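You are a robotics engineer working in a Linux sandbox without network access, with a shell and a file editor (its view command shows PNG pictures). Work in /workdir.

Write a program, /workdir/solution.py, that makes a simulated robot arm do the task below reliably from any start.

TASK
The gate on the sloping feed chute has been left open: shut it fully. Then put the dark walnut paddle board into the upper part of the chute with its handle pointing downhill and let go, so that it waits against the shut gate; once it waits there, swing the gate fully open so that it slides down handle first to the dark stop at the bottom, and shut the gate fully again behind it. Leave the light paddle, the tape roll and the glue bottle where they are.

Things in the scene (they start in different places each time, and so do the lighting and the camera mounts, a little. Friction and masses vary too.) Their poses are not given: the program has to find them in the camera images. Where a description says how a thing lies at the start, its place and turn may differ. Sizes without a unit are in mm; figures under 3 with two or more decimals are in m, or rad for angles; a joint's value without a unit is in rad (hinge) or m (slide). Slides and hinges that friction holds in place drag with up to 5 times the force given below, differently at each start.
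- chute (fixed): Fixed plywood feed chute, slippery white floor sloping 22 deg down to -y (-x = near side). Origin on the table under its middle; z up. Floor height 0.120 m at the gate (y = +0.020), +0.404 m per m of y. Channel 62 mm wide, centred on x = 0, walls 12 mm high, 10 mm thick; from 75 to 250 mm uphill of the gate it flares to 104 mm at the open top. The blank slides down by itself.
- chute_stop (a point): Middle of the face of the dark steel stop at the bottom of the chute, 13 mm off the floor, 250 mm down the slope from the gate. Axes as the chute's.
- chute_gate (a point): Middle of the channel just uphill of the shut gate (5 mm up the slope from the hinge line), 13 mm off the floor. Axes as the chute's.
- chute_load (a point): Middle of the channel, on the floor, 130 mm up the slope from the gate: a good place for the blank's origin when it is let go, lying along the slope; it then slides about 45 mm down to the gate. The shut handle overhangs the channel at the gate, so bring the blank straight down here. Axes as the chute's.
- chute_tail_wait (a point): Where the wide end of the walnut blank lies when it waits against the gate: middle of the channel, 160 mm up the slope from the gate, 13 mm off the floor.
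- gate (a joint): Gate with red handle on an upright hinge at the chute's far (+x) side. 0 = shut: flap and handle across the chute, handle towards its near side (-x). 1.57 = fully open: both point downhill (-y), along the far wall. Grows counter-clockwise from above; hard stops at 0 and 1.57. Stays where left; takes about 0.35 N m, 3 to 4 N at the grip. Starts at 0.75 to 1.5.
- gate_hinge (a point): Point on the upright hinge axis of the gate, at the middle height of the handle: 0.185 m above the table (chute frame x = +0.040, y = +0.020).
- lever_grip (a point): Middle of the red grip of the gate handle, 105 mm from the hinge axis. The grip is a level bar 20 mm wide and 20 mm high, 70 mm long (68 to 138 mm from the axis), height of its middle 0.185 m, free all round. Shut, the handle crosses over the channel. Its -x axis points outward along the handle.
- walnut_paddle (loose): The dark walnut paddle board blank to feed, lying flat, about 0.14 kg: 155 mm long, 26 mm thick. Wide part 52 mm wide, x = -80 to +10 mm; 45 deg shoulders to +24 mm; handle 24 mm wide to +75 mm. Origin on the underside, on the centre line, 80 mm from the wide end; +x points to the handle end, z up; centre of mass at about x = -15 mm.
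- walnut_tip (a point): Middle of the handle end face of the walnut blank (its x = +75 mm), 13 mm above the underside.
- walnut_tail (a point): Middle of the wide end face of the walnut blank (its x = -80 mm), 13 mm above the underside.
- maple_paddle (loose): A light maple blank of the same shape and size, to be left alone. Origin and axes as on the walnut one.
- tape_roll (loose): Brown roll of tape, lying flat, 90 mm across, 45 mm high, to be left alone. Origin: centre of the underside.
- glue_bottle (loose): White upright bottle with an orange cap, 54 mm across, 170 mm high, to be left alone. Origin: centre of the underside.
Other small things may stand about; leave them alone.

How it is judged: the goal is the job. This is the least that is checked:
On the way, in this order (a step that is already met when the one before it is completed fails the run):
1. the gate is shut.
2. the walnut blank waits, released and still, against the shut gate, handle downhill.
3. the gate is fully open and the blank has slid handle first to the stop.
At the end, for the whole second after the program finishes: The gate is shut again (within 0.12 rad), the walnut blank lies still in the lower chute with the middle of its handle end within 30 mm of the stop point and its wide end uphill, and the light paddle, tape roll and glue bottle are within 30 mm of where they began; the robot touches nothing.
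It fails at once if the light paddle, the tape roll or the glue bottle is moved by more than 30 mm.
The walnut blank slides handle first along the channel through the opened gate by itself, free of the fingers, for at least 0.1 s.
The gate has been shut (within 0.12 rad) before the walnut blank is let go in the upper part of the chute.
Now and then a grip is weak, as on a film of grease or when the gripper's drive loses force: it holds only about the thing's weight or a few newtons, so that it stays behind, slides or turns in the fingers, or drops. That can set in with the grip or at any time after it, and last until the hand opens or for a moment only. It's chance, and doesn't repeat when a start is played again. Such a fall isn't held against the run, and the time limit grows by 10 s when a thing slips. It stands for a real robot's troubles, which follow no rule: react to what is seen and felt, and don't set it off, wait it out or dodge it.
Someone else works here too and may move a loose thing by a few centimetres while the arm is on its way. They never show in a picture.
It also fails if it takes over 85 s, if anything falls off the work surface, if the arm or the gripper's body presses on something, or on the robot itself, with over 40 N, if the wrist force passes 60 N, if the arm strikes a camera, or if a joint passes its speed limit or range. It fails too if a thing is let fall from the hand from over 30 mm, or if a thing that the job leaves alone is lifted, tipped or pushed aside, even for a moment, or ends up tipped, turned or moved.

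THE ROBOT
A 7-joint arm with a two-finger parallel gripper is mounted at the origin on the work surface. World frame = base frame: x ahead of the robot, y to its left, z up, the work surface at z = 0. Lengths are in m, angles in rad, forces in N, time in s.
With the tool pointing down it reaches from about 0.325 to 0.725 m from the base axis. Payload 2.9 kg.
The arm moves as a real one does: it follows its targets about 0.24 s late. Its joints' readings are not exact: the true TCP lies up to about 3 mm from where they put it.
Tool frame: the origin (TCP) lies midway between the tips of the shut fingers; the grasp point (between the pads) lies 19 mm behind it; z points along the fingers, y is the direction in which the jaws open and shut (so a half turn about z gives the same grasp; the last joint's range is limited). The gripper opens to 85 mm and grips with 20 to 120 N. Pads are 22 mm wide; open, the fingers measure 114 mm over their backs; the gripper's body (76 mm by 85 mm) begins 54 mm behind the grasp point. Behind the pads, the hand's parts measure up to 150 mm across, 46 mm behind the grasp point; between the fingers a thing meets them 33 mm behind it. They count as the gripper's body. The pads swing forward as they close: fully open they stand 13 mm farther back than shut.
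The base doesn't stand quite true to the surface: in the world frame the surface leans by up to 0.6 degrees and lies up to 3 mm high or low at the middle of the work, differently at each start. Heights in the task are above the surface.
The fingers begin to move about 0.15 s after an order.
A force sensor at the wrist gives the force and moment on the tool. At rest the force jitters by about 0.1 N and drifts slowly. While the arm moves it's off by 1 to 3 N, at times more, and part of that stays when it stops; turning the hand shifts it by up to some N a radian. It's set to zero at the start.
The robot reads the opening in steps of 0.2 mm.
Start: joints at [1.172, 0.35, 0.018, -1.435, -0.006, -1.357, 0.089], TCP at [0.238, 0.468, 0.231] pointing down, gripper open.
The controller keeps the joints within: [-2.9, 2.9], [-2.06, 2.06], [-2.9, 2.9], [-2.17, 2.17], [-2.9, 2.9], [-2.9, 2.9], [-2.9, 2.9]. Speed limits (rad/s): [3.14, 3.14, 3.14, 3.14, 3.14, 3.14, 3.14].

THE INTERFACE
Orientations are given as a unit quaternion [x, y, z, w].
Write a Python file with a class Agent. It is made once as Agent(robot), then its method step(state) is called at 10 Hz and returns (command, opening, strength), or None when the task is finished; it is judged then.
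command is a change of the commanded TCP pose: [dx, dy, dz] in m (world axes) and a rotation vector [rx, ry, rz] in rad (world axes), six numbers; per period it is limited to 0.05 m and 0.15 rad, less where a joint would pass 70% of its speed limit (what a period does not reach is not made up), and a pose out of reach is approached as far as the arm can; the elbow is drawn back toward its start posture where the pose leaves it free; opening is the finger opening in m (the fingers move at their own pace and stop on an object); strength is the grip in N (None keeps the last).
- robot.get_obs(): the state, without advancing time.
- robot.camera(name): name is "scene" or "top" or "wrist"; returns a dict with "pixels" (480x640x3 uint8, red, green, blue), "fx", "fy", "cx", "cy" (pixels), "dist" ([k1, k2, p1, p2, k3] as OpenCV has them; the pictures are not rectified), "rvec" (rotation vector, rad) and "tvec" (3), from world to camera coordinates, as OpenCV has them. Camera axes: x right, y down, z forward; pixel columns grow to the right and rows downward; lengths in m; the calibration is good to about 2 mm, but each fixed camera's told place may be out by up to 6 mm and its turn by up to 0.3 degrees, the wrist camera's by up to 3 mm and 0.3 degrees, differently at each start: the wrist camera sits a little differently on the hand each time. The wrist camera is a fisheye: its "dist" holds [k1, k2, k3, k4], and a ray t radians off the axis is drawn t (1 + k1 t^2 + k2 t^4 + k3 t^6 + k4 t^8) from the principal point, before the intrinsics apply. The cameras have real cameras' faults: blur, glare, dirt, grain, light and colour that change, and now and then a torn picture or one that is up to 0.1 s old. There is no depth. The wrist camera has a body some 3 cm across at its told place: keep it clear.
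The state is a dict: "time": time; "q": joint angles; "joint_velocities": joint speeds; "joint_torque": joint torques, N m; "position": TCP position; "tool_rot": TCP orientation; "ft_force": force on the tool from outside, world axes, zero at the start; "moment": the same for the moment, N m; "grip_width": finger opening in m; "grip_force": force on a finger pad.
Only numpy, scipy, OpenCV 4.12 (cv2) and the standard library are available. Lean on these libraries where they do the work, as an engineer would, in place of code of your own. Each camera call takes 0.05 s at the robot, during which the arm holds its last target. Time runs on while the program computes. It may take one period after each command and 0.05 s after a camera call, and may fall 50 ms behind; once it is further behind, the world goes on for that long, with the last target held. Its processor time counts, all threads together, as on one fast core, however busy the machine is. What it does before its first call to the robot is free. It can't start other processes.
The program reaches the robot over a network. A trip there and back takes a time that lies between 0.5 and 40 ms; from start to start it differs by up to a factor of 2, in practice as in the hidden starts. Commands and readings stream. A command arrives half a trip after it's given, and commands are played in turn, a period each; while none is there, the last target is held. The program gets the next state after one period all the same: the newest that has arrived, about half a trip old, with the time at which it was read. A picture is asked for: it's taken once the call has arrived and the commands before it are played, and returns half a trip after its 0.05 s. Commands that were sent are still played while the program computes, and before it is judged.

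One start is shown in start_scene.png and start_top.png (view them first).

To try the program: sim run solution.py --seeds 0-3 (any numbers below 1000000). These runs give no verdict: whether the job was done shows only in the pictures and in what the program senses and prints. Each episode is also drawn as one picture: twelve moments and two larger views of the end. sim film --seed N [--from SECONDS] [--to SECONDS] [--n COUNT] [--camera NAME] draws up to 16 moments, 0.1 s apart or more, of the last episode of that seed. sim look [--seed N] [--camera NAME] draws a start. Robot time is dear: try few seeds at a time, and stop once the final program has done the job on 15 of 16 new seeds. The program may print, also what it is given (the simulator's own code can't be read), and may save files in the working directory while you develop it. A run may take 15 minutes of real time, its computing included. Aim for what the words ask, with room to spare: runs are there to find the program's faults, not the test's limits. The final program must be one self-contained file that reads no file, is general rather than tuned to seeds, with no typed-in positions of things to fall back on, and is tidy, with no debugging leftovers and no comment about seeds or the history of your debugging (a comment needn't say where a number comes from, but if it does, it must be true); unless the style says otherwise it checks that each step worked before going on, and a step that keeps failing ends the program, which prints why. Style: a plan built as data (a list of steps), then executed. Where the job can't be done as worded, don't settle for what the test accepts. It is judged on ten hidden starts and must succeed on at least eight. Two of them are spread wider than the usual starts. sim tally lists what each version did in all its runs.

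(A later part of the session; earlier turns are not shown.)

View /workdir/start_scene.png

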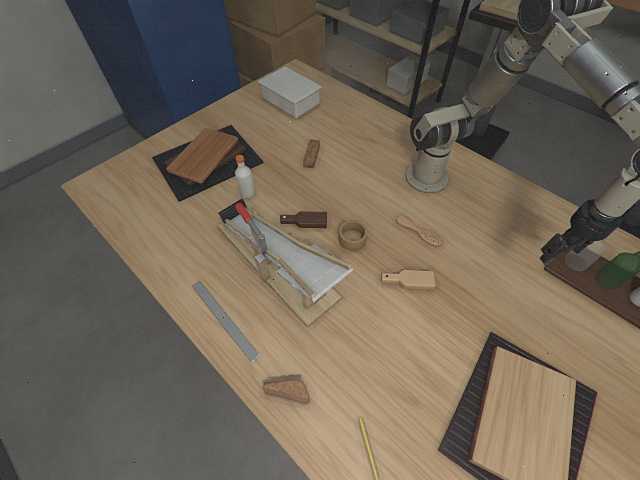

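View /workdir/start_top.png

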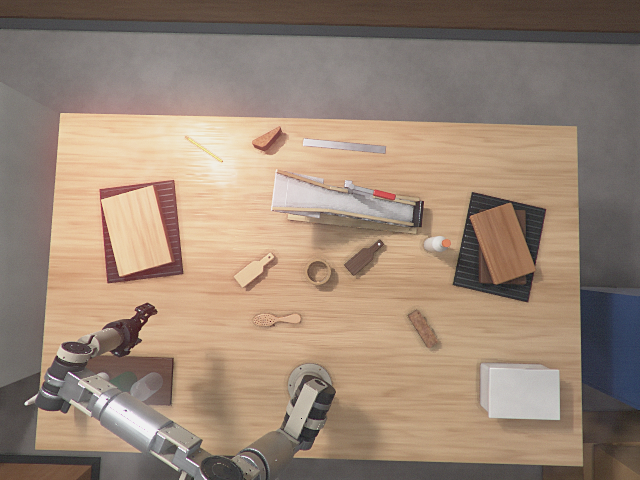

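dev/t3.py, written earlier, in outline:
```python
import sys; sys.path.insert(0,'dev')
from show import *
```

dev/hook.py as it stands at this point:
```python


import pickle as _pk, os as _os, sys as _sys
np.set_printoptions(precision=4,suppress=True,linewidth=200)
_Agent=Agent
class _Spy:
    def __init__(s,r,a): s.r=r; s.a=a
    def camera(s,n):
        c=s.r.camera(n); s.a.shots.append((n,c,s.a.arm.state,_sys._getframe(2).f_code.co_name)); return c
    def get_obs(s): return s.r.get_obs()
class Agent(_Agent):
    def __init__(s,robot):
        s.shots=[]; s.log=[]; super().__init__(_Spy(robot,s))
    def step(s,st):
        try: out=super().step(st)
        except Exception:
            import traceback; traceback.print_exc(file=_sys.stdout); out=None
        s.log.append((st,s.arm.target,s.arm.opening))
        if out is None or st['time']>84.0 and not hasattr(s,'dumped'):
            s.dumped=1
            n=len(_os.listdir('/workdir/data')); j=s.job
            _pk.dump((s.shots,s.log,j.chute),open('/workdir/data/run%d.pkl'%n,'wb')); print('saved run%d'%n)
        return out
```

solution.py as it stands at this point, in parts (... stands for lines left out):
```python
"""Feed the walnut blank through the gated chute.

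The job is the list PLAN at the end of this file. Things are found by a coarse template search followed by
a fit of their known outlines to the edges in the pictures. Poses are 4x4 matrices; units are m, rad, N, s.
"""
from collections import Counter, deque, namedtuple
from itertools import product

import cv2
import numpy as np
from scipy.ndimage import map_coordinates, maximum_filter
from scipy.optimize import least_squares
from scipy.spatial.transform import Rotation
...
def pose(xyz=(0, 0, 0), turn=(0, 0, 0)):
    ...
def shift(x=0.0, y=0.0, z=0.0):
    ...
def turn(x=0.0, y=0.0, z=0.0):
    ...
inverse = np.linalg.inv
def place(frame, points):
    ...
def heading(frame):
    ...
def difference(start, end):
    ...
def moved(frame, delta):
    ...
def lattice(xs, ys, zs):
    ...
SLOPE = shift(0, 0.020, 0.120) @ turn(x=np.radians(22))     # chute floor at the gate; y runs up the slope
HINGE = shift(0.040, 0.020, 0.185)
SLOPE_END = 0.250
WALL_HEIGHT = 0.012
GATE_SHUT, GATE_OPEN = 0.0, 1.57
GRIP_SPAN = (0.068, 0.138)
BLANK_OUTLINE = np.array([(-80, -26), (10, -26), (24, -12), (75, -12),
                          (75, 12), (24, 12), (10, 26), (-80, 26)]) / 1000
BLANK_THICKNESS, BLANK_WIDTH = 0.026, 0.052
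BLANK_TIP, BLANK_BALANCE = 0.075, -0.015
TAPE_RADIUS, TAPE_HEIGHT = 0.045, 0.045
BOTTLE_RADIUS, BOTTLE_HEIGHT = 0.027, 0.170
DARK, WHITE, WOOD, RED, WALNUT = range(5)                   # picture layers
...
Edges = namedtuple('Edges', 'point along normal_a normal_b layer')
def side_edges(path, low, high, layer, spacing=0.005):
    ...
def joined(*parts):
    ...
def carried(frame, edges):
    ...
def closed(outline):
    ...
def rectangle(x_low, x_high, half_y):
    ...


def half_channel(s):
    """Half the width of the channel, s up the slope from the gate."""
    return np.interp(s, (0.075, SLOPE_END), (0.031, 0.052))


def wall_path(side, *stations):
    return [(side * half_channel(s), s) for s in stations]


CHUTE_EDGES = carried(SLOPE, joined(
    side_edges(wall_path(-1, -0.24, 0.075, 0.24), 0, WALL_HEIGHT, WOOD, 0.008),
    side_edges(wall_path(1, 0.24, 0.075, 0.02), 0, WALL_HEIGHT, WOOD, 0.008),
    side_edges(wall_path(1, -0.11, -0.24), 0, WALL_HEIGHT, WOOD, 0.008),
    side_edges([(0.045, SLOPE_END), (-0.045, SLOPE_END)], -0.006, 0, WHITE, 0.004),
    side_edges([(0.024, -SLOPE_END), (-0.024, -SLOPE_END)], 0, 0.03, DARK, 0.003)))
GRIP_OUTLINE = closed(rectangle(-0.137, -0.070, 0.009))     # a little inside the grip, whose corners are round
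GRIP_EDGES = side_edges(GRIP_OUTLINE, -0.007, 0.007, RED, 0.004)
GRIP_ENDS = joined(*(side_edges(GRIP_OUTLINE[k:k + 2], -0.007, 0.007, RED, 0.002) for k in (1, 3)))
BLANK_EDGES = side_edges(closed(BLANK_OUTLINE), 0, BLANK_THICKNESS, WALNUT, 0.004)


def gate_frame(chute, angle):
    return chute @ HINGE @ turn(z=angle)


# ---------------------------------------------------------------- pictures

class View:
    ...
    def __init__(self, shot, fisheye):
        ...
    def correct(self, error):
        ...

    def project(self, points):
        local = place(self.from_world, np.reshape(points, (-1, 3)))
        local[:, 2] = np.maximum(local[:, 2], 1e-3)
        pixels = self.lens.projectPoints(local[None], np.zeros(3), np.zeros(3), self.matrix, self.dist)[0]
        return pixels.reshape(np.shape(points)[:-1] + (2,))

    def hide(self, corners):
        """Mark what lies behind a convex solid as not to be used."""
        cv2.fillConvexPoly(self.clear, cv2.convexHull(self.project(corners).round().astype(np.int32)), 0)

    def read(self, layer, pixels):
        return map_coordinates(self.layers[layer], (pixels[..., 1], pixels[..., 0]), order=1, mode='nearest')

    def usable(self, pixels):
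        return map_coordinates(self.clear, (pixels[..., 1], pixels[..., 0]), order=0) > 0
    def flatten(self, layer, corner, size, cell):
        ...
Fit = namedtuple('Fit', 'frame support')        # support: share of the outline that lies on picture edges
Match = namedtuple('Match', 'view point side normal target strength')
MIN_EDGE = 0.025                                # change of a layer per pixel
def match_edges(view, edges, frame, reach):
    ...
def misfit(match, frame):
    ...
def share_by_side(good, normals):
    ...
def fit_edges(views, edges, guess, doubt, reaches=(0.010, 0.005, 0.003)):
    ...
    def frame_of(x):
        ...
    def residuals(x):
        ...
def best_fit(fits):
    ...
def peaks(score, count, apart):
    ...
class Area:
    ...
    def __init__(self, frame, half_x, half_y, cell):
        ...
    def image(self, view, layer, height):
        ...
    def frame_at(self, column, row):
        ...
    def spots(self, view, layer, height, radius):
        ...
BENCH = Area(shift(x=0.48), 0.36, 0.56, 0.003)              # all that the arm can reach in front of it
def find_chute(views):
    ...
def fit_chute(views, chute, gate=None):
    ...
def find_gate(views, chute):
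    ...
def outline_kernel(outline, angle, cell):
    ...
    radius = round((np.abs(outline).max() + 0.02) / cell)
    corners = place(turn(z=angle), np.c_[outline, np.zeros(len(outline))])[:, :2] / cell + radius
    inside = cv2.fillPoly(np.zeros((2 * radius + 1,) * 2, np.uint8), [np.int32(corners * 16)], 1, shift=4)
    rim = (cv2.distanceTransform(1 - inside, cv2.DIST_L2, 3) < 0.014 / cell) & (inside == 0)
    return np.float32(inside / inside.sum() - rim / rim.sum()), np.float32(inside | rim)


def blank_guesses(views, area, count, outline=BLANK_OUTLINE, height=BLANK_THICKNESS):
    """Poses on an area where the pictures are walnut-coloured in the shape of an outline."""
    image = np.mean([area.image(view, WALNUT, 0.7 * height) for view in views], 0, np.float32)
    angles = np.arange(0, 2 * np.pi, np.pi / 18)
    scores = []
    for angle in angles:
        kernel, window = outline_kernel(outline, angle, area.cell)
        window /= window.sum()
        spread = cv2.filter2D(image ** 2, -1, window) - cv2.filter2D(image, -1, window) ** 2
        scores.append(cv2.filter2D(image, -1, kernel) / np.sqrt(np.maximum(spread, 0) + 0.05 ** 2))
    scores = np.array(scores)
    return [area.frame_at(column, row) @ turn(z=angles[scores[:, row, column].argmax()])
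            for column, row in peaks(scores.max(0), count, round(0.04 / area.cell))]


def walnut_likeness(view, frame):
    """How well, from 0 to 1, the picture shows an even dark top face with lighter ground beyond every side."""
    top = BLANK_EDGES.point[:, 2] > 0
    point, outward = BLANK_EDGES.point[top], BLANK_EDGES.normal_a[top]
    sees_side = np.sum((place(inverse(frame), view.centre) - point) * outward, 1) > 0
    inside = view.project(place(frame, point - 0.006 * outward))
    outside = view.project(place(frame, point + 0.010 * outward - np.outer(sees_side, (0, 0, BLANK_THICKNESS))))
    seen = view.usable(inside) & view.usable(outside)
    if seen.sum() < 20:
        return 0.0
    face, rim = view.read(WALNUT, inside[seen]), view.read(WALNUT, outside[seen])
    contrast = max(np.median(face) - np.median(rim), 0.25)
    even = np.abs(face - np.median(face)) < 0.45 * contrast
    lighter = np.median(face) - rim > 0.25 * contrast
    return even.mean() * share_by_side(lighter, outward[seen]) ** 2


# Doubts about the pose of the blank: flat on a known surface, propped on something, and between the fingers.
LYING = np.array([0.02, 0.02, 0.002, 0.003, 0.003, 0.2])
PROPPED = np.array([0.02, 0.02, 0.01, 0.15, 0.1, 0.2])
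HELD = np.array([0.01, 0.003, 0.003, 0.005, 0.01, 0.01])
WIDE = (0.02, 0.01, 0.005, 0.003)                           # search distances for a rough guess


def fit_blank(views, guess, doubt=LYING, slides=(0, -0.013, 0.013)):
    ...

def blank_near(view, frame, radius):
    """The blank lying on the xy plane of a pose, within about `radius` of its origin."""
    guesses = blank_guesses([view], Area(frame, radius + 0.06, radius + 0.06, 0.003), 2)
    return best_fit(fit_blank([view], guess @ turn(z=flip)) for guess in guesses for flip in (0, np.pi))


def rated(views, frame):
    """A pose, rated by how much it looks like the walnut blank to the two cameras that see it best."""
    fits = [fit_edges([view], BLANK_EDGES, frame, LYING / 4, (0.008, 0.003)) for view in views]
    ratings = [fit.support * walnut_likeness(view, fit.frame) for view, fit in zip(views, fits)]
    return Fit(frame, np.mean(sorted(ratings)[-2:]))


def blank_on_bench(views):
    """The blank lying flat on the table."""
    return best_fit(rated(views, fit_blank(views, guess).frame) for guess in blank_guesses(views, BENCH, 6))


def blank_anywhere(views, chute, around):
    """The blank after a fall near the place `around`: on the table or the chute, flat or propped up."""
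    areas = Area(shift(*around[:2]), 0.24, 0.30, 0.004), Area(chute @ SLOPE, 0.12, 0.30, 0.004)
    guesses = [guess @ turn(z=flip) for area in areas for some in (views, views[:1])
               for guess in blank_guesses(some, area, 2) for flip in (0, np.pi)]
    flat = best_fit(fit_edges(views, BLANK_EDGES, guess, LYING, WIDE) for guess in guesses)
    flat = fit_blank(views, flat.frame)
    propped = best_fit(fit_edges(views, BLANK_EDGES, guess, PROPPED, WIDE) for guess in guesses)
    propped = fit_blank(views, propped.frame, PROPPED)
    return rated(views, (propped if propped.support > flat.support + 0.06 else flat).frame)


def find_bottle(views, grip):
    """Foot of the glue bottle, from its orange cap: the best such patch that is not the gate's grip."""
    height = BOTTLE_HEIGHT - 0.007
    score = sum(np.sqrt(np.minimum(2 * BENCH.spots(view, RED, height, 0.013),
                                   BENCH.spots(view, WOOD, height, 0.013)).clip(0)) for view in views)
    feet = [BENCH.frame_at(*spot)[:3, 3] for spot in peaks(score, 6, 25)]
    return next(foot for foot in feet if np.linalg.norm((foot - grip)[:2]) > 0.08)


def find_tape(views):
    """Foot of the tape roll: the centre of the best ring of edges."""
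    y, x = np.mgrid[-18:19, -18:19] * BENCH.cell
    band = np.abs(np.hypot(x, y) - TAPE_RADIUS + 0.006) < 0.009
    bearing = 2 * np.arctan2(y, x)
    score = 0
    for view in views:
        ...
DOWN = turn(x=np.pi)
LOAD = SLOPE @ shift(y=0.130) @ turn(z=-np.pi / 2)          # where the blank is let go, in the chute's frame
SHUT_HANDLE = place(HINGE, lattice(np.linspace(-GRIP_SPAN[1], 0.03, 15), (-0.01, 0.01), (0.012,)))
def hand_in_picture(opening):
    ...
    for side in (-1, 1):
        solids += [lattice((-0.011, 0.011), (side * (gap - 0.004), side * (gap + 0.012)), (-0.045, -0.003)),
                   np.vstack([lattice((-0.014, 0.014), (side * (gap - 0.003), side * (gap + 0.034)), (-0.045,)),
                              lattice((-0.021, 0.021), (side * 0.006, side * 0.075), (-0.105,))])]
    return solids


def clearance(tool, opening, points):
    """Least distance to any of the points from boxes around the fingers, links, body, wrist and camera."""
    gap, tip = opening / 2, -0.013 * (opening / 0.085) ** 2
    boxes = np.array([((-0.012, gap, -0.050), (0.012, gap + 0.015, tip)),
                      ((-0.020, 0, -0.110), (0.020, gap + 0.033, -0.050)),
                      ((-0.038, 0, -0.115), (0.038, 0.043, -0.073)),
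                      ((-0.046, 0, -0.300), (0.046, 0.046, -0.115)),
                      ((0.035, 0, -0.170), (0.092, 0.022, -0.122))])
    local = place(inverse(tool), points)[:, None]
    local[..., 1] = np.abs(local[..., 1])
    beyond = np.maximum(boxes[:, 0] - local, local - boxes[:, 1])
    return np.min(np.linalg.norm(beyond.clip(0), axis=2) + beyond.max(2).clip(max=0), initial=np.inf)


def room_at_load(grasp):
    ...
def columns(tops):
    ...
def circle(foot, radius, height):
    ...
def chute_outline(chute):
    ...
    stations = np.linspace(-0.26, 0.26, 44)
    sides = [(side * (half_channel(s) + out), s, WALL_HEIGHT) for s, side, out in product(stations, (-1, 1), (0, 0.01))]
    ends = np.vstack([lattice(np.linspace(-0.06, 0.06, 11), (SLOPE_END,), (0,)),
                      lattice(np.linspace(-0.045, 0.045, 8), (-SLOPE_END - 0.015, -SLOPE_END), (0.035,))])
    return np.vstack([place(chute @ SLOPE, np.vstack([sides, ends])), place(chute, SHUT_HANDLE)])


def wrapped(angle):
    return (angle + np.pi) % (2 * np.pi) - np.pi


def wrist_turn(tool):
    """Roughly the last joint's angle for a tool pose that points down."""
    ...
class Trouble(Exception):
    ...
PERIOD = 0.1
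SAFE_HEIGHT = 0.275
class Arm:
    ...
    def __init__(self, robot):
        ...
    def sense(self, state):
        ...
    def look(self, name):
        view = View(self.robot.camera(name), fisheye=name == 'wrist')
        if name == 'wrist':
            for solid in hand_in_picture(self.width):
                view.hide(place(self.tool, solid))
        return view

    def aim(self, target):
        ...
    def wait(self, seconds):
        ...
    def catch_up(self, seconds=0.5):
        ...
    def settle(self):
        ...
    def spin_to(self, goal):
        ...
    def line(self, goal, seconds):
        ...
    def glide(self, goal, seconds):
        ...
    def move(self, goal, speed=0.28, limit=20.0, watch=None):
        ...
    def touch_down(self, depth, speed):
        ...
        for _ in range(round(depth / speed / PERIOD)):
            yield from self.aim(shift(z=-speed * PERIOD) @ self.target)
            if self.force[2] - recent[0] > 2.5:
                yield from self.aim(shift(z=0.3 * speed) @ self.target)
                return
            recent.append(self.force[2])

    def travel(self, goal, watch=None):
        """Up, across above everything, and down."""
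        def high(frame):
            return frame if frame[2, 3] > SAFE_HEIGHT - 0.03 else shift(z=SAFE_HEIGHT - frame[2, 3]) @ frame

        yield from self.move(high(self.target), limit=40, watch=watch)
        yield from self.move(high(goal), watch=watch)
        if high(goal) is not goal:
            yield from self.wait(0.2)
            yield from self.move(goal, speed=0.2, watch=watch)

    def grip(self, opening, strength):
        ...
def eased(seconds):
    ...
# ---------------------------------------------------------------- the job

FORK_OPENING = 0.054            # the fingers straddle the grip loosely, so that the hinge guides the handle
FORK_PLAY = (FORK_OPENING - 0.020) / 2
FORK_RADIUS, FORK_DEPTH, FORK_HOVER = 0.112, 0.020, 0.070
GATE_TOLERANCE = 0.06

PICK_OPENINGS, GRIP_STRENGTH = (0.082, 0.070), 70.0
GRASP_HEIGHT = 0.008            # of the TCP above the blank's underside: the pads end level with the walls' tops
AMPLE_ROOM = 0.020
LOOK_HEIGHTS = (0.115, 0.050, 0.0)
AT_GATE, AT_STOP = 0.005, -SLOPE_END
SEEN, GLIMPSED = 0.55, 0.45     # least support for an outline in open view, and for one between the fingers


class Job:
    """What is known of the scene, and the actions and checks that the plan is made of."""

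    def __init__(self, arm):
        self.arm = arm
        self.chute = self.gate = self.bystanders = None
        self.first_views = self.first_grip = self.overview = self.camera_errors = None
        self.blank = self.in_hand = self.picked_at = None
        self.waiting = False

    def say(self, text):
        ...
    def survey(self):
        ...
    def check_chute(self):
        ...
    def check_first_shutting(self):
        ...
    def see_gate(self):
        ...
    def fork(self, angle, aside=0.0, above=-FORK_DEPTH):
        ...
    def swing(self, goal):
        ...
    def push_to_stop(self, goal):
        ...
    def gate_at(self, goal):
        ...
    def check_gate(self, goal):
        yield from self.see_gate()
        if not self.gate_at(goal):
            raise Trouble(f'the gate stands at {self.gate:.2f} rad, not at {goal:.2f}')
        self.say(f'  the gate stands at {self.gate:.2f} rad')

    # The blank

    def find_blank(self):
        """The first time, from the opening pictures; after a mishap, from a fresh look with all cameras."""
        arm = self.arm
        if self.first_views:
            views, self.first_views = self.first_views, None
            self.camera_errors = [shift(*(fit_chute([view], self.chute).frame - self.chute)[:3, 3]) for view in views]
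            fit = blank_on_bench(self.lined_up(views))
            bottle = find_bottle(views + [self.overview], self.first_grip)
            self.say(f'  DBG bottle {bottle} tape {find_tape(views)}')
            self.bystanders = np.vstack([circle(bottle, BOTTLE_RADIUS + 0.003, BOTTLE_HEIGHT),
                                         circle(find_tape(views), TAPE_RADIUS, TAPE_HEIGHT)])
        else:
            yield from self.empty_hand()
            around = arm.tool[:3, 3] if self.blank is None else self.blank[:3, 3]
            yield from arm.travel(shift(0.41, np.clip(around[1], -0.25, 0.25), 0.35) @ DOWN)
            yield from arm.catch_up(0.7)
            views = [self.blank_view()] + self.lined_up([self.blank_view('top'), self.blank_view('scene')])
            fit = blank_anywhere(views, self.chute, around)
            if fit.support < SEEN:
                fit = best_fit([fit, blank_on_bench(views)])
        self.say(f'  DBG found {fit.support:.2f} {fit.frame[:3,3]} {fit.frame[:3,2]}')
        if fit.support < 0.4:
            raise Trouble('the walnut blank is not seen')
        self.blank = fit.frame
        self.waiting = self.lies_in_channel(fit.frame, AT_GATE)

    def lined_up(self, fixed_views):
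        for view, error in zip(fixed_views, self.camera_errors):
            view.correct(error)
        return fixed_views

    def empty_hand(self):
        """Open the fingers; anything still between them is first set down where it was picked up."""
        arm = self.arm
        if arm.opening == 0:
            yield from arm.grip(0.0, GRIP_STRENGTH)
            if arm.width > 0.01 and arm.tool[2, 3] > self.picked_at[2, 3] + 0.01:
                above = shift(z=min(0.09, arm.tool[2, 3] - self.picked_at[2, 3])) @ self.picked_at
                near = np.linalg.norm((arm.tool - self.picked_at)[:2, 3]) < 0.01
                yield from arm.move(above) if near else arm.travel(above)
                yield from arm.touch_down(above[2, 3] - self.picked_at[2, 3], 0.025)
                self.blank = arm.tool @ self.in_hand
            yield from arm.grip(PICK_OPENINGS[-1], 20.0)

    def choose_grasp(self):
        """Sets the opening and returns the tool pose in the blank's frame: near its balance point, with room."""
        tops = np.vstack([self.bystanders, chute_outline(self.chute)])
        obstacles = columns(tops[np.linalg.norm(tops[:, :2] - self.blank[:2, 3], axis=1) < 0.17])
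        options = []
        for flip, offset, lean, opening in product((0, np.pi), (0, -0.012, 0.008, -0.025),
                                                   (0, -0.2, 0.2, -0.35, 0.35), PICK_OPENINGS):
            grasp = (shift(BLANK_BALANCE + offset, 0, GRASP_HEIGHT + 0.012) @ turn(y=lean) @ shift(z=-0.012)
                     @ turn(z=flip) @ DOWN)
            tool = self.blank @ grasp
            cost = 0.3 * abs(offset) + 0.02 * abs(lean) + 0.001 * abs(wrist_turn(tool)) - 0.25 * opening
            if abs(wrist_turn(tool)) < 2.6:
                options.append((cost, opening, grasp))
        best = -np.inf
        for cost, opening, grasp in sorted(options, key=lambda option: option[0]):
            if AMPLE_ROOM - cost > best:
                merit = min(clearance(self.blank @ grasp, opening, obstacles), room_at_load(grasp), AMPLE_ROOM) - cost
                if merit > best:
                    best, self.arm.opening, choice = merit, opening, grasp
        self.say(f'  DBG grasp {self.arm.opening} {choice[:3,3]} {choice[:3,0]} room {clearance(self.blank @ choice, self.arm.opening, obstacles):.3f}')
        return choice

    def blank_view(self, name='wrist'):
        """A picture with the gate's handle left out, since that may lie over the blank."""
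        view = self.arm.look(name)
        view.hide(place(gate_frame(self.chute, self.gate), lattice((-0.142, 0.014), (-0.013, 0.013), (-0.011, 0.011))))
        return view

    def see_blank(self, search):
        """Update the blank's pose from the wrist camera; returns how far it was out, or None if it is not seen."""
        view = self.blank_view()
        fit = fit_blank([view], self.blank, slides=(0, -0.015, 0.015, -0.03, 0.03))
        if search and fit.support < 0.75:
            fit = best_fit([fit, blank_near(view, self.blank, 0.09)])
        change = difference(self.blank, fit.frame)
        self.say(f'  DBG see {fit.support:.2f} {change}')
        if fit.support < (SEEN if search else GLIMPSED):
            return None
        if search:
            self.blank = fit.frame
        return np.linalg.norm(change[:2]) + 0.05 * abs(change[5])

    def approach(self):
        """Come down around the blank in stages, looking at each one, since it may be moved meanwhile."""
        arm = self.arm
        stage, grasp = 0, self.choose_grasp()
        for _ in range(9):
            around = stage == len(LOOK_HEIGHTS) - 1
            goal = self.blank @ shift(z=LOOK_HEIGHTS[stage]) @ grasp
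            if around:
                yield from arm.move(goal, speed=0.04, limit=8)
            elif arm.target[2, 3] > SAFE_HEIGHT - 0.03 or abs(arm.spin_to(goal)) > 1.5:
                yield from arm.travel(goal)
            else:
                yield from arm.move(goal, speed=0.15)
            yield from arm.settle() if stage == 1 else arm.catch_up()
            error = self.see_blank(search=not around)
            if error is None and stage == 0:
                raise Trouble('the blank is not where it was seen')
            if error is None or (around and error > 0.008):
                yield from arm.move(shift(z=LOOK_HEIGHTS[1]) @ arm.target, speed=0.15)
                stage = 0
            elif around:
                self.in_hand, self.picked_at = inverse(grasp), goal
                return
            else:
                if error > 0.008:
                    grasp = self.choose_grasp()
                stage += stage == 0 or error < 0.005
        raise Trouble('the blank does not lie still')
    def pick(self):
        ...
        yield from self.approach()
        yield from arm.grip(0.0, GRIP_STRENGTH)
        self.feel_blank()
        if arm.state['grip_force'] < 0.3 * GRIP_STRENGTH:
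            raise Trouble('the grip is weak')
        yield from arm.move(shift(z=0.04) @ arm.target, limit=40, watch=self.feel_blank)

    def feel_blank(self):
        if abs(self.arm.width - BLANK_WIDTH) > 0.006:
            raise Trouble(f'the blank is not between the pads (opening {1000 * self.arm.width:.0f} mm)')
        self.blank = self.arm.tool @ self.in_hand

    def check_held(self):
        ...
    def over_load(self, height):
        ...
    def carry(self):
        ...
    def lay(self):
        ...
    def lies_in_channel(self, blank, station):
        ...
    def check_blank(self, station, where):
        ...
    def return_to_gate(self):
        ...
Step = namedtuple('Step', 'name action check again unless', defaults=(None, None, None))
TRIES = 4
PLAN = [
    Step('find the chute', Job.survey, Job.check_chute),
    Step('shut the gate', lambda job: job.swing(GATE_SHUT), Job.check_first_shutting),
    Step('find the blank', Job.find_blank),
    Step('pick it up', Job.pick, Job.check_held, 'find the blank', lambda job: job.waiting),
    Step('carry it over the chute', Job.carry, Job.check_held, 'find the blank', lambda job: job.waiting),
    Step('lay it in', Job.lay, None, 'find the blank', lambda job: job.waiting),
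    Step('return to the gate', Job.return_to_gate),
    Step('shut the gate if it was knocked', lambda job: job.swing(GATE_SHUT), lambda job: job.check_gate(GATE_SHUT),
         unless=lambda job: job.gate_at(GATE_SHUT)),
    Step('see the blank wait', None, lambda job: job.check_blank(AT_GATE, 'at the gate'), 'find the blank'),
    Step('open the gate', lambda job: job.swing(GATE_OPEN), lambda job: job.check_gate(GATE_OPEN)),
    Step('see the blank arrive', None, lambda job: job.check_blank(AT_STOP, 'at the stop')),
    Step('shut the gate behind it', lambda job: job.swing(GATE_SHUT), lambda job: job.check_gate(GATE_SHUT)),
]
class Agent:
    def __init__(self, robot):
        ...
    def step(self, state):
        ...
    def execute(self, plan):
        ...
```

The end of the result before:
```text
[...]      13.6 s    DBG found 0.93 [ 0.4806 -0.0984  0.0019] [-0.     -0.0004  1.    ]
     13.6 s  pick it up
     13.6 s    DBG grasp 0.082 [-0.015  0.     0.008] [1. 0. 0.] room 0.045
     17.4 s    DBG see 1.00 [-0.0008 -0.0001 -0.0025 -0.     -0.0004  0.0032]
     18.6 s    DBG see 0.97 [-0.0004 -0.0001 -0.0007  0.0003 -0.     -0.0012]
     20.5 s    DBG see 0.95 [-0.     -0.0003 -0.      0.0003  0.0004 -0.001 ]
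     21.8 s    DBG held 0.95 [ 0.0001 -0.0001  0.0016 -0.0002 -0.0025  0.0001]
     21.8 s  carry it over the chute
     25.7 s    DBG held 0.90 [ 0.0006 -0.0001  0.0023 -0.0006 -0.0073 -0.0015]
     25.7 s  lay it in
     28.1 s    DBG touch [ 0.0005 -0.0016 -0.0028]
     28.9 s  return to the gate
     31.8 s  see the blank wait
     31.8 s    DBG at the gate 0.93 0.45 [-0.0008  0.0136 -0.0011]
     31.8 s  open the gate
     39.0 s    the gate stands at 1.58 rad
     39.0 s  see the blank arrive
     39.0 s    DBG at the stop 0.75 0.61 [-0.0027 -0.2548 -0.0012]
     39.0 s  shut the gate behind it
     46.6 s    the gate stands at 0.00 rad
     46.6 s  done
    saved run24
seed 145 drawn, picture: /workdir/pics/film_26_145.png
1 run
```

```bash
cd /workdir; sim film --seed 124 --from 14.5 --to 17.3 --n 6 --camera scene; sim film --seed 124 --from 15.5 --to 17.3 --n 4 --camera wrist; sim look --seed 124 --camera top
```

View /workdir/pics/film_24_124.png

```text
picture: /workdir/pics/part_0_124.png
picture: /workdir/pics/part_1_124.png
picture: /workdir/pics/look_77.png
```

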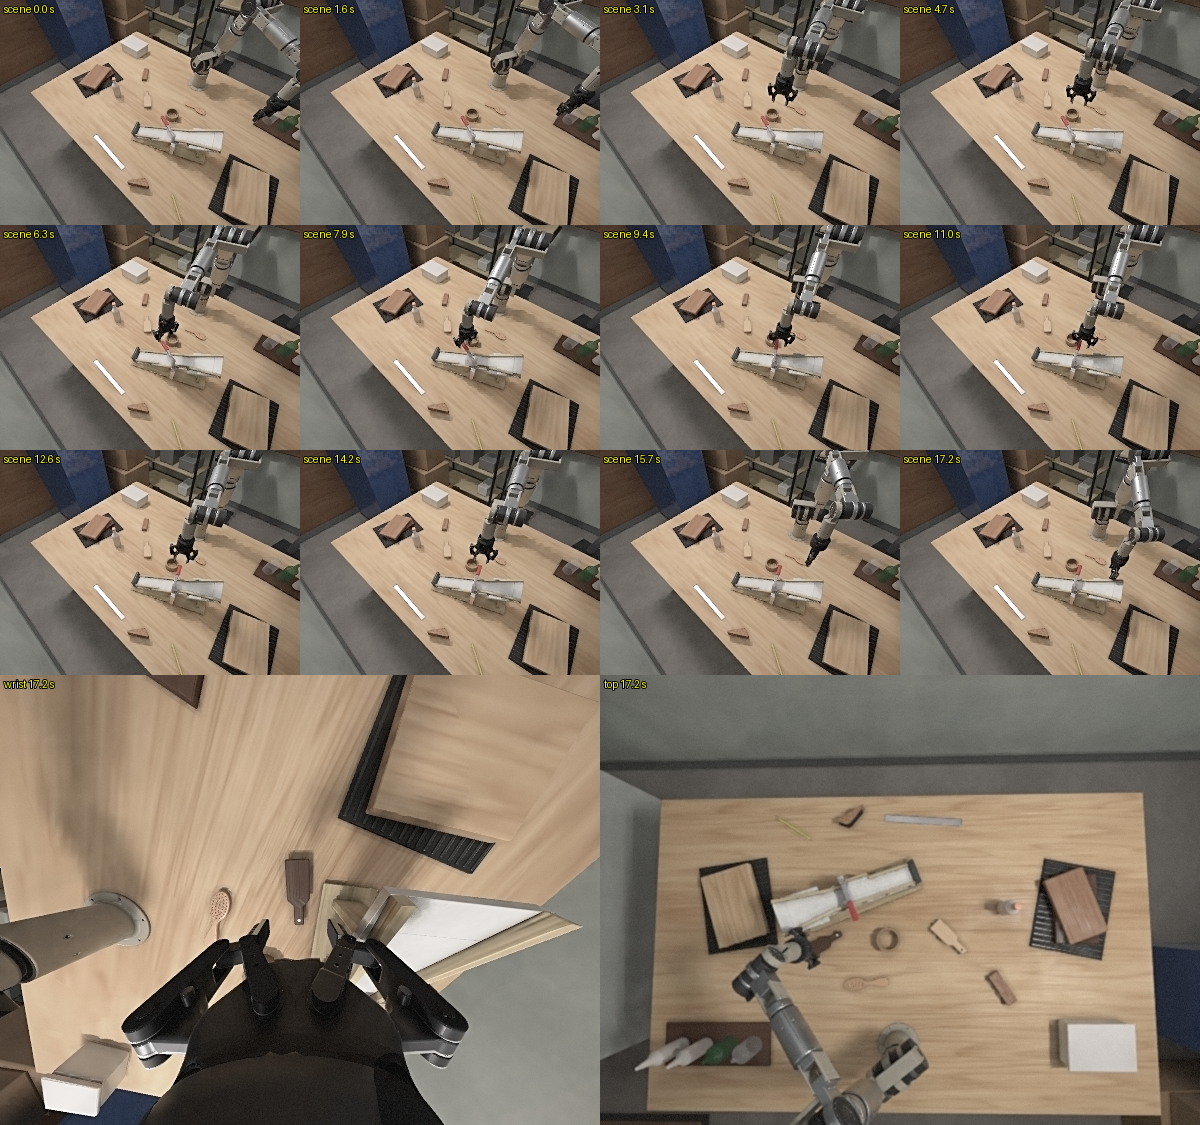

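```bash
cd /workdir; python3 - <<'E'
def rep(a,b):
    global s
    assert s.count(a)==1,a
    s=s.replace(a,b)
s=open('dev/p1.py').read()
rep("BLANK_EDGES = side_edges(closed(BLANK_OUTLINE), 0, BLANK_THICKNESS, WALNUT, 0.004)","BLANK_EDGES = side_edges(closed(BLANK_OUTLINE), 0.002, BLANK_THICKNESS - 0.002, WALNUT, 0.004)     # rounded too")
rep("top = BLANK_EDGES.point[:, 2] > 0\n","top = BLANK_EDGES.normal_b[:, 2] > 0\n")
rep("from itertools import product","from copy import copy\nfrom itertools import product")
rep('''    def hide(self, corners):
        """Mark what lies behind a convex solid as not to be used."""
        cv2.fillConvexPoly(self.clear, cv2.convexHull(self.project(corners).round().astype(np.int32)), 0)
''','''    def without(self, frame, solids):
        """This view less what lies behind some convex solids, given by their corners in a frame."""
        view = copy(self)
        view.clear = self.clear.copy()
        for corners in solids:
            cv2.fillConvexPoly(view.clear, cv2.convexHull(np.int32(self.project(place(frame, corners)).round())), 0)
        return view
''')
rep('''def gate_frame(''','''HANDLE_SOLID = lattice((-0.142, 0.014), (-0.013, 0.013), (-0.011, 0.011))
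CHUTE_SOLIDS = [place(SLOPE, lattice((-half, half), (s, s + 0.05), (-0.008, WALL_HEIGHT)))
                for s in np.arange(-SLOPE_END, SLOPE_END - 0.01, 0.05) for half in [half_deck(s + 0.025)]]


def gate_frame(''')
rep('''def wall_path''','''def half_deck(s):
    """Half the width of the plate that carries the channel."""
    return 0.062 if s > 0.1 else half_channel(s) + 0.010


def wall_path''')
s=s.replace("WALNUT, 0.004)     # rounded too\n\n\n","WALNUT, 0.004)     # rounded too\n")
rep("def blank_guesses(views, area, count, outline=BLANK_OUTLINE, height=BLANK_THICKNESS):","def blank_guesses(views, area, count):")
rep("in the shape of an outline","in the shape of the blank")
rep("WALNUT, 0.7 * height)","WALNUT, 0.7 * BLANK_THICKNESS)")
rep("outline_kernel(outline, angle, area.cell)","outline_kernel(BLANK_OUTLINE, angle, area.cell)")
open('dev/p1.py','w').write(s)

s=open('dev/p2.py').read()
a=s.index("def rated"); b=s.index("def find_bottle")
s=s[:a]+'''def rated(views, frame):
    """A pose, rated by how much it looks like the walnut blank to the (at most two) cameras that see it best."""
    ratings = []
    for view in views:
        if view.usable(view.project(place(frame, BLANK_EDGES.point))).mean() > 0.6:
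            fit = fit_edges([view], BLANK_EDGES, frame, LYING / 4, (0.008, 0.003))
            ratings.append(fit.support * walnut_likeness(view, fit.frame))
    best = sorted(ratings)[-2:]
    return Fit(frame, sum(best) / max(len(best), 1.2))


def blank_on_bench(views, chute):
    """The blank lying flat on the table."""
    views = [view.without(chute, CHUTE_SOLIDS) for view in views]
    return best_fit(rated(views, fit_blank(views, guess).frame) for guess in blank_guesses(views, BENCH, 6))


def blank_on_area(views, area):
    """The blank after a fall onto an area, flat or propped up."""
    guesses = [guess @ turn(z=flip) for some in (views, views[:1])
               for guess in blank_guesses(some, area, 2) for flip in (0, np.pi)]
    flat, propped = (fit_blank(views, best_fit(fit_edges(views, BLANK_EDGES, guess, doubt, WIDE)
                                               for guess in guesses).frame, doubt) for doubt in (LYING, PROPPED))
    return rated(views, (propped if propped.support > flat.support + 0.06 else flat).frame)


def blank_anywhere(views, chute, around):
    """The blank on the table near the place `around`, on the chute, or failing that anywhere on the table."""
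    beside_chute = [view.without(chute, CHUTE_SOLIDS) for view in views]
    fit = best_fit([blank_on_area(beside_chute, Area(shift(*around[:2]), 0.24, 0.30, 0.004)),
                    blank_on_area(views, Area(chute @ SLOPE, 0.12, 0.30, 0.004))])
    return fit if fit.support > SEEN else best_fit([fit, blank_on_bench(views, chute)])


'''+s[b:]
rep("SEEN, GLIMPSED = 0.55, 0.45     # least support for an outline in open view, and for one between the fingers\n","")
rep("# Doubts about the pose","SEEN, GLIMPSED = 0.55, 0.45     # least support for an outline in open view, and for one between the fingers\n\n# Doubts about the pose")
a=s.index("def clearance"); b=s.index("def wrapped")
s=s[:a]+'''def box_distance(frame, boxes, points):
    """Least distance from points to boxes that are given by opposite corners in a frame and mirrored in its y."""
    local = place(inverse(frame), points)[:, None]
    local[..., 1] = np.abs(local[..., 1])
    low, high = np.swapaxes(boxes, 0, 1)
    beyond = np.maximum(low - local, local - high)
    return np.min(np.linalg.norm(beyond.clip(0), axis=2) + beyond.max(2).clip(max=0), initial=np.inf)


def clearance(tool, opening, points):
    """Least distance from points to the fingers, their links, the body, the wrist and the camera."""
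    gap, tip = opening / 2, -0.013 * (opening / 0.085) ** 2
    return box_distance(tool, [((-0.012, gap, -0.045), (0.012, gap + 0.015, tip)),
                               ((-0.020, -0.060, -0.060), (0.020, gap + 0.022, -0.045)),
                               ((-0.020, -0.075, -0.110), (0.020, 0.075, -0.058)),
                               ((-0.038, -0.043, -0.115), (0.038, 0.043, -0.073)),
                               ((-0.046, -0.046, -0.300), (0.046, 0.046, -0.115)),
                               ((0.035, -0.022, -0.170), (0.092, 0.022, -0.122))], points)


def room_at_load(tool):
    """Clearance from the shut handle when the blank is laid in, for a tool pose in the blank's frame."""
    return clearance(LOAD @ tool, BLANK_WIDTH, SHUT_HANDLE)


def columns(tops):
    """Points on upright lines from the given tops down to the table."""
    points = np.vstack([tops - (0, 0, drop) for drop in np.arange(0, 0.24, 0.025)])
    return points[points[:, 2] > 0]


def cylinder(foot, radius, height):
    angles = np.linspace(0, 2 * np.pi, 24, endpoint=False)
    return columns(foot + np.c_[radius * np.cos(angles), radius * np.sin(angles), np.full(24, height)])


def chute_points():
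    """Points on the chute in its own frame: walls, deck, stop, legs, base plate and shut handle."""
    stations = list(product(np.linspace(-0.26, 0.26, 40), (-1, 1)))
    walls = [(side * (half_channel(s) + out), s, WALL_HEIGHT) for s, side in stations for out in (0, 0.010)]
    deck = [(side * half_deck(s), s, z) for s, side in stations for z in (-0.008, 0)]
    top_end = lattice(np.linspace(-0.06, 0.06, 9), (SLOPE_END,), (-0.008, 0))
    stop = lattice(np.linspace(-0.045, 0.045, 7), (-SLOPE_END - 0.015, -SLOPE_END), (0.035,))
    legs = lattice((-0.04, 0.04), np.linspace(-0.24, 0.22, 24), (-0.008,))
    base = lattice((-0.065, 0.065), np.linspace(-0.24, 0.24, 33), (0.012,))
    return np.vstack([place(SLOPE, np.vstack([walls, deck, top_end])),
                      columns(place(SLOPE, np.vstack([stop, legs]))), base, SHUT_HANDLE])


# A way of taking the blank: the tool pose in its frame, the opening, and how far to one side the hand comes down
# (to pass under something that overhangs).
Grasp = namedtuple('Grasp', 'tool opening aside')
GRASP_HEIGHT = 0.008            # of the TCP above the blank's underside: the pads end level with the walls' tops
SIDE_ENTRY_HEIGHT = 0.025
AMPLE_ROOM = 0.020


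def way_in(blank, grasp):
    """Tool poses from beside or above the blank to around it."""
    stops = [(grasp.aside, SIDE_ENTRY_HEIGHT), (0, SIDE_ENTRY_HEIGHT)] if grasp.aside else []
    return [blank @ shift(0, aside, height) @ grasp.tool for aside, height in stops + [(0, 0)]]


def room_for(blank, grasp, obstacles, needed):
    """Least clearance on the way to a grasp, up to ample; the search ends early once it is below `needed`."""
    room = min(AMPLE_ROOM, room_at_load(grasp.tool))
    if grasp.aside:
        room = min(room, box_distance(blank @ shift(0, grasp.aside, SIDE_ENTRY_HEIGHT),
                                      [((-0.080, -0.026, 0), (BLANK_TIP, 0.026, 0.25))], obstacles))
    descent = [blank @ shift(0, grasp.aside, height) @ grasp.tool for height in np.arange(0.05, 0.25, 0.045)]
    for tool in way_in(blank, grasp)[::-1] + descent:
        if room > needed:
            room = min(room, clearance(tool, grasp.opening, obstacles))
    return room


def choose_grasp(blank, obstacles):
    """The plainest grasp near the blank's balance point that leaves the hand room, and that room."""
    obstacles = obstacles[np.linalg.norm(obstacles[:, :2] - blank[:2, 3], axis=1) < 0.19]
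    options = []
    for flip, offset, lean in product((0, np.pi), (0, -0.012, 0.008, -0.025), (0, -0.2, 0.2, -0.35, 0.35)):
        tool = (shift(BLANK_BALANCE + offset, 0, GRASP_HEIGHT + 0.012) @ turn(y=lean) @ shift(z=-0.012)
                @ turn(z=flip) @ DOWN)
        spin = abs(wrist_turn(blank @ tool))
        options += [(0.3 * abs(offset) + 0.02 * abs(lean) + 0.001 * spin - 0.25 * opening + 0.12 * abs(aside),
                     Grasp(tool, opening, aside))
                    for opening, aside in product((0.082, 0.070), (0, -0.035, 0.035)) if spin < 2.6]
    best, choice = -np.inf, None
    for cost, grasp in sorted(options, key=lambda option: option[0]):
        room = room_for(blank, grasp, obstacles, best + cost) if AMPLE_ROOM - cost > best else -np.inf
        if room - cost > best:
            best, choice = room - cost, (grasp, room)
    return choice


'''+s[b:]
rep('''        if name == 'wrist':
            for solid in hand_in_picture(self.width):
                view.hide(place(self.tool, solid))
        return view''','''        return view.without(self.tool, hand_in_picture(self.width)) if name == 'wrist' else view''')
rep('''PICK_OPENINGS, GRIP_STRENGTH = (0.082, 0.070), 70.0
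GRASP_HEIGHT = 0.008            # of the TCP above the blank's underside: the pads end level with the walls' tops
AMPLE_ROOM = 0.020
LOOK_HEIGHTS = (0.115, 0.050, 0.0)
''','''GRIP_STRENGTH = 70.0
FAR_LOOK, NEAR_LOOK = 0.115, 0.050      # heights above the grasp
''')
rep("def travel(self, goal, watch=None):","def travel(self, goal, watch=None, descent=0.2):")
rep("yield from self.move(goal, speed=0.2, watch=watch)","yield from self.move(goal, descent, 10.0, watch)")
rep("self.chute = self.gate = self.bystanders = None","self.chute = self.gate = self.obstacles = None")
rep("        self.waiting = False\n","        self.way_out = []                       # poses that lead back out from around the blank, the next one last\n        self.waiting = False\n")
a=s.index("    def find_blank"); b=s.index("    def feel_blank")
s=s[:a]+'''    def find_blank(self):
        """The first time, from the opening pictures; after a mishap, from a fresh look with all cameras."""
        arm = self.arm
        if self.obstacles is None:
            self.camera_errors = [shift(*(fit_chute([view], self.chute).frame - self.chute)[:3, 3])
                                  for view in self.first_views]
            fixed = self.lined_up(self.first_views)
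            bottle = find_bottle(fixed + [self.overview], self.first_grip)
            self.obstacles = np.vstack([place(self.chute, chute_points()),
                                        cylinder(bottle, BOTTLE_RADIUS + 0.003, BOTTLE_HEIGHT),
                                        cylinder(find_tape(fixed), TAPE_RADIUS, TAPE_HEIGHT)])
            fit = blank_on_bench(fixed, self.chute)
        else:
            yield from self.empty_hand()
            around = (arm.tool if self.blank is None else self.blank)[:3, 3]
            yield from arm.travel(shift(0.41, np.clip(around[1], -0.25, 0.25), 0.35) @ DOWN)
            yield from arm.catch_up(0.7)
            views = [self.blank_view()] + self.lined_up([self.blank_view('top'), self.blank_view('scene')])
            fit = blank_anywhere(views, self.chute, around)
        self.say(f'  DBG found {fit.support:.2f} {fit.frame[:3,3]} {fit.frame[:3,2]}')
        if fit.support < GLIMPSED:
            raise Trouble('the walnut blank is not seen')
        self.blank = fit.frame
        self.waiting = self.lies_in_channel(fit.frame, AT_GATE)

    def lined_up(self, fixed_views):
        for view, error in zip(fixed_views, self.camera_errors):
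            view.correct(error)
        return fixed_views

    def blank_view(self, name='wrist'):
        """A picture with the gate's handle left out, since that may lie over the blank."""
        return self.arm.look(name).without(gate_frame(self.chute, self.gate), [HANDLE_SOLID])

    def empty_hand(self):
        """Open the fingers; anything that hangs in them is first set down where it was picked up."""
        arm = self.arm
        if arm.opening == 0:
            yield from arm.grip(0.0, GRIP_STRENGTH)
            if arm.width > 0.01 and np.linalg.norm((arm.tool - self.picked_at)[:3, 3]) > 0.04:
                yield from self.back_out()
                above = shift(z=NEAR_LOOK) @ self.picked_at
                if np.linalg.norm((arm.target - above)[:3, 3]) > 0.03:
                    yield from arm.travel(shift(z=0.03) @ above)
                yield from arm.touch_down((arm.target - self.picked_at)[2, 3], 0.025)
                self.blank = arm.tool @ self.in_hand
            yield from arm.grip(BLANK_WIDTH + 0.018, 20.0)
        yield from self.back_out()

    def back_out(self, watch=None):
        while self.way_out:
            yield from self.arm.move(self.way_out[-1], 0.15, 30.0, watch)
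            self.way_out.pop()

    def see_blank(self, search):
        """The blank's pose by the wrist camera and how far that is from the pose held so far; None if not seen."""
        view = self.blank_view()
        fit = fit_blank([view], self.blank, slides=(0, -0.015, 0.015, -0.03, 0.03))
        if search and fit.support < 0.75:
            fit = best_fit([fit, blank_near(view, self.blank, 0.09)])
        change = difference(self.blank, fit.frame)
        self.say(f'  DBG see {fit.support:.2f} {change}')
        if fit.support < (SEEN if search else GLIMPSED):
            return None, np.inf
        return fit.frame, np.linalg.norm(change[:2]) + 0.05 * abs(change[5])

    def hover(self):
        """Come to just above the blank in two stages, looking at each, since it may be moved meanwhile."""
        arm, height, error = self.arm, FAR_LOOK, np.inf
        for _ in range(6):
            if error > 0.008:
                grasp, room = choose_grasp(self.blank, self.obstacles)
                self.say(f'  DBG grasp {grasp.opening} {grasp.aside} {grasp.tool[:3,3]} {grasp.tool[:3,0]} room {room:.3f}')
                if room < 0:
                    raise Trouble('there is no room for the hand around the blank')
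            arm.opening, speed = grasp.opening, 0.2 if room > 0.012 else 0.05
            goal = self.blank @ shift(0, grasp.aside, height) @ grasp.tool
            tight = error > 0.008 and (grasp.aside or room < AMPLE_ROOM)
            if arm.target[2, 3] > SAFE_HEIGHT - 0.03 or abs(arm.spin_to(goal)) > 1.0 or tight:
                yield from arm.travel(goal, descent=speed)
            else:
                yield from arm.move(goal, speed, 10.0)
            yield from arm.settle() if height == NEAR_LOOK else arm.catch_up()
            seen, error = self.see_blank(search=True)
            if seen is None and height == FAR_LOOK:
                raise Trouble('the blank is not where it was seen')
            self.blank = self.blank if seen is None else seen
            if height == NEAR_LOOK and error < 0.005:
                return grasp
            height = FAR_LOOK if seen is None else NEAR_LOOK
        raise Trouble('the blank does not lie still')

    def pick(self):
        arm = self.arm
        grasp = yield from self.hover()
        for goal in way_in(self.blank, grasp):
            self.way_out.append(arm.target)
            yield from arm.move(goal, 0.04, 8.0)
        yield from arm.catch_up()
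        if self.see_blank(search=False)[1] > 0.008:
            raise Trouble('the blank has moved')
        self.in_hand, self.picked_at = inverse(grasp.tool), self.blank @ shift(y=grasp.aside) @ grasp.tool
        yield from arm.grip(0.0, GRIP_STRENGTH)
        self.feel_blank()
        if arm.state['grip_force'] < 0.3 * GRIP_STRENGTH:
            raise Trouble('the grip is weak')
        yield from self.back_out(self.feel_blank)

'''+s[b:]
open('dev/p2.py','w').write(s)
s=open('dev/hook.py').read()
s=s.replace("st['time']>84.0 and not","st['time']>DUMP and not").replace("_Agent=Agent","_Agent=Agent; DUMP=84")
open('dev/hook.py','w').write(s)
E
cat dev/p1.py dev/p2.py > solution.py
cat > dev/t11.py <<'E'
import sys,time; sys.path.insert(0,'dev')
from t3 import *
for n in range(9,25):
    shots,log,chute=load(n); V=[view(s) for s in shots[:3]]
    for v in V[:2]: v.correct(shift(*(fit_chute([v], chute).frame - chute)[:3, 3]))
    t=time.time(); f=blank_on_bench(V[:2],chute); t1=time.time()
    g,room=choose_grasp(f.frame,place(chute,chute_points()))
    print(n,'%.2f'%f.support,f.frame[:3,3],g.opening,g.aside,g.tool[:3,0],round(room,3),'%.2f %.2f'%(t1-t,time.time()-t1),place(inverse(chute),f.frame[:3,3]))
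    for i,s in enumerate(shots):
        if s[0]=='top' and i>3:
            vs=[view(x).without(gate_frame(chute,0),[HANDLE_SOLID]) for x in shots[i-1:i+2]]
            for v,v0 in zip(vs[1:],V): v.from_world=v0.from_world; v.centre=v0.centre
            t=time.time(); f=blank_anywhere(vs,chute,np.array([0.5,s[2]['position'][1],0])); print('     again %.2f'%f.support,f.frame[:3,3],f.frame[:3,2],round(time.time()-t,2))
O=chute_points()
for x in (-0.10,-0.115,-0.125,-0.14):
  for y in (-0.1,0.05,0.12,0.2):
    C=shift(0.6,0,0); t=time.time(); g,room=choose_grasp(C@shift(x,y)@turn(z=-np.pi/2),place(C,O)); print(x,y,g.opening,g.aside,g.tool[0,3].round(3),g.tool[:3,0].round(2),round(room,3),round(time.time()-t,2))
E
OMP_NUM_THREADS=1 python3 dev/t11.py
```

```text
9 0.93 [ 0.4533 -0.1436  0.0036] 0.082 0 [1. 0. 0.] 0.02 0.92 0.00 [-0.1712 -0.1159 -0.0002]
10 0.88 [ 0.4386 -0.2968 -0.0032] 0.082 0 [-1.  0.  0.] 0.02 0.92 0.00 [-0.1316 -0.3602 -0.0018]
11 0.78 [ 0.5189 -0.1998 -0.0012] 0.082 0 [1. 0. 0.] 0.02 0.91 0.00 [-0.1472 -0.1745 -0.0011]
12 0.86 [ 0.508  -0.2273 -0.0008] 0.082 0 [-1.  0.  0.] 0.02 0.87 0.00 [-0.1683 -0.2647 -0.0044]
     again 0.92 [0.6287 0.1554 0.1567] [ 0.0478 -0.3785  0.9244] 2.03
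     again 0.89 [0.623  0.155  0.1576] [ 0.1383 -0.3514  0.9259] 2.01
13 0.81 [0.4883 0.3078 0.0013] 0.082 0 [1. 0. 0.] 0.02 0.96 0.00 [-0.0601  0.368   0.0006]
14 0.90 [ 0.451  -0.3515  0.0027] 0.082 0 [1. 0. 0.] 0.02 0.92 0.00 [-0.2003 -0.3369  0.0021]
15 0.63 [ 0.4787  0.2288 -0.0025] 0.082 0 [-1.  0.  0.] 0.02 0.94 0.00 [-0.1888  0.2077  0.0003]
16 0.93 [ 0.4142 -0.2111  0.0006] 0.082 0 [-1.  0.  0.] 0.02 0.93 0.00 [-0.2283 -0.2489 -0.0017]
17 0.71 [0.4854 0.2477 0.0008] 0.082 0 [-1.  0.  0.] 0.02 0.96 0.00 [-0.1939  0.2803 -0.005 ]
     again 0.79 [0.6583 0.0447 0.1567] [-0.0496 -0.3766  0.925 ] 1.93
18 0.97 [ 0.4182 -0.2202  0.0019] 0.082 0 [1. 0. 0.] 0.02 0.90 0.00 [-0.2228 -0.2595 -0.0009]
     again 0.84 [0.6308 0.1092 0.1876] [0.0366 0.1896 0.9812] 1.9
19 0.93 [ 0.4219 -0.2134  0.001 ] 0.082 0 [-1.  0.  0.] 0.02 0.89 0.00 [-0.2392 -0.2384  0.0006]
     again 0.84 [ 0.5161 -0.0371  0.0008] [0.0004 0.0008 1.    ] 2.05
20 0.95 [ 0.4116  0.2667 -0.0005] 0.082 0 [-1.  0.  0.] 0.02 0.91 0.00 [-0.1788  0.1778 -0.0013]
     again 0.85 [ 0.4157  0.2784 -0.0028] [0.0002 0.0001 1.    ] 2.08
21 0.98 [ 0.404  -0.2212 -0.0013] 0.082 0 [1. 0. 0.] 0.02 0.93 0.00 [-0.2396 -0.1872 -0.0017]
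     again 0.94 [0.5044 0.0146 0.0006] [0.0006 0.0002 1.    ] 2.02
22 0.78 [ 0.5016 -0.2004  0.0004] 0.082 0 [1. 0. 0.] 0.02 0.95 0.00 [-0.1866 -0.2657 -0.0001]
23 0.79 [ 0.4017 -0.3057 -0.0029] 0.082 0 [1. 0. 0.] 0.02 0.93 0.00 [-0.1566 -0.2356  0.0012]
24 0.95 [ 0.4808 -0.0985  0.0022] 0.082 0 [1. 0. 0.] 0.02 0.94 0.00 [-0.1783 -0.0586 -0.0006]
-0.1 -0.1 0.082 0 -0.015 [1. 0. 0.] -0.015 0.07
-0.1 0.05 0.082 0 -0.015 [-1.  0.  0.] -0.016 0.07
-0.1 0.12 0.082 0 -0.007 [-1.  0.  0.] -0.014 0.07
-0.1 0.2 0.082 -0.035 -0.015 [-1.  0.  0.] -0.013 0.07
-0.115 -0.1 0.082 0 -0.015 [1. 0. 0.] -0.001 0.07
-0.115 0.05 0.082 0 -0.027 [-1.  0.  0.] -0.001 0.07
-0.115 0.12 0.082 -0.035 -0.015 [-1.  0.  0.] -0.0 0.07
-0.115 0.2 0.082 -0.035 -0.015 [-1.  0.  0.] -0.0 0.06
-0.125 -0.1 0.082 0 -0.015 [1. 0. 0.] 0.009 0.03
-0.125 0.05 0.082 0 -0.013 [-0.98  0.   -0.2 ] 0.007 0.06
-0.125 0.12 0.082 -0.035 -0.015 [-1.  0.  0.] 0.007 0.06
-0.125 0.2 0.082 -0.035 -0.015 [-1.  0.  0.] 0.009 0.04
-0.14 -0.1 0.082 0 -0.015 [1. 0. 0.] 0.02 0.0
-0.14 0.05 0.082 -0.035 -0.013 [-0.98  0.   -0.2 ] 0.018 0.03
-0.14 0.12 0.082 -0.035 -0.011 [-0.94  0.   -0.34] 0.019 0.05
-0.14 0.2 0.082 -0.035 -0.015 [-1.  0.  0.] 0.02 0.01
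```

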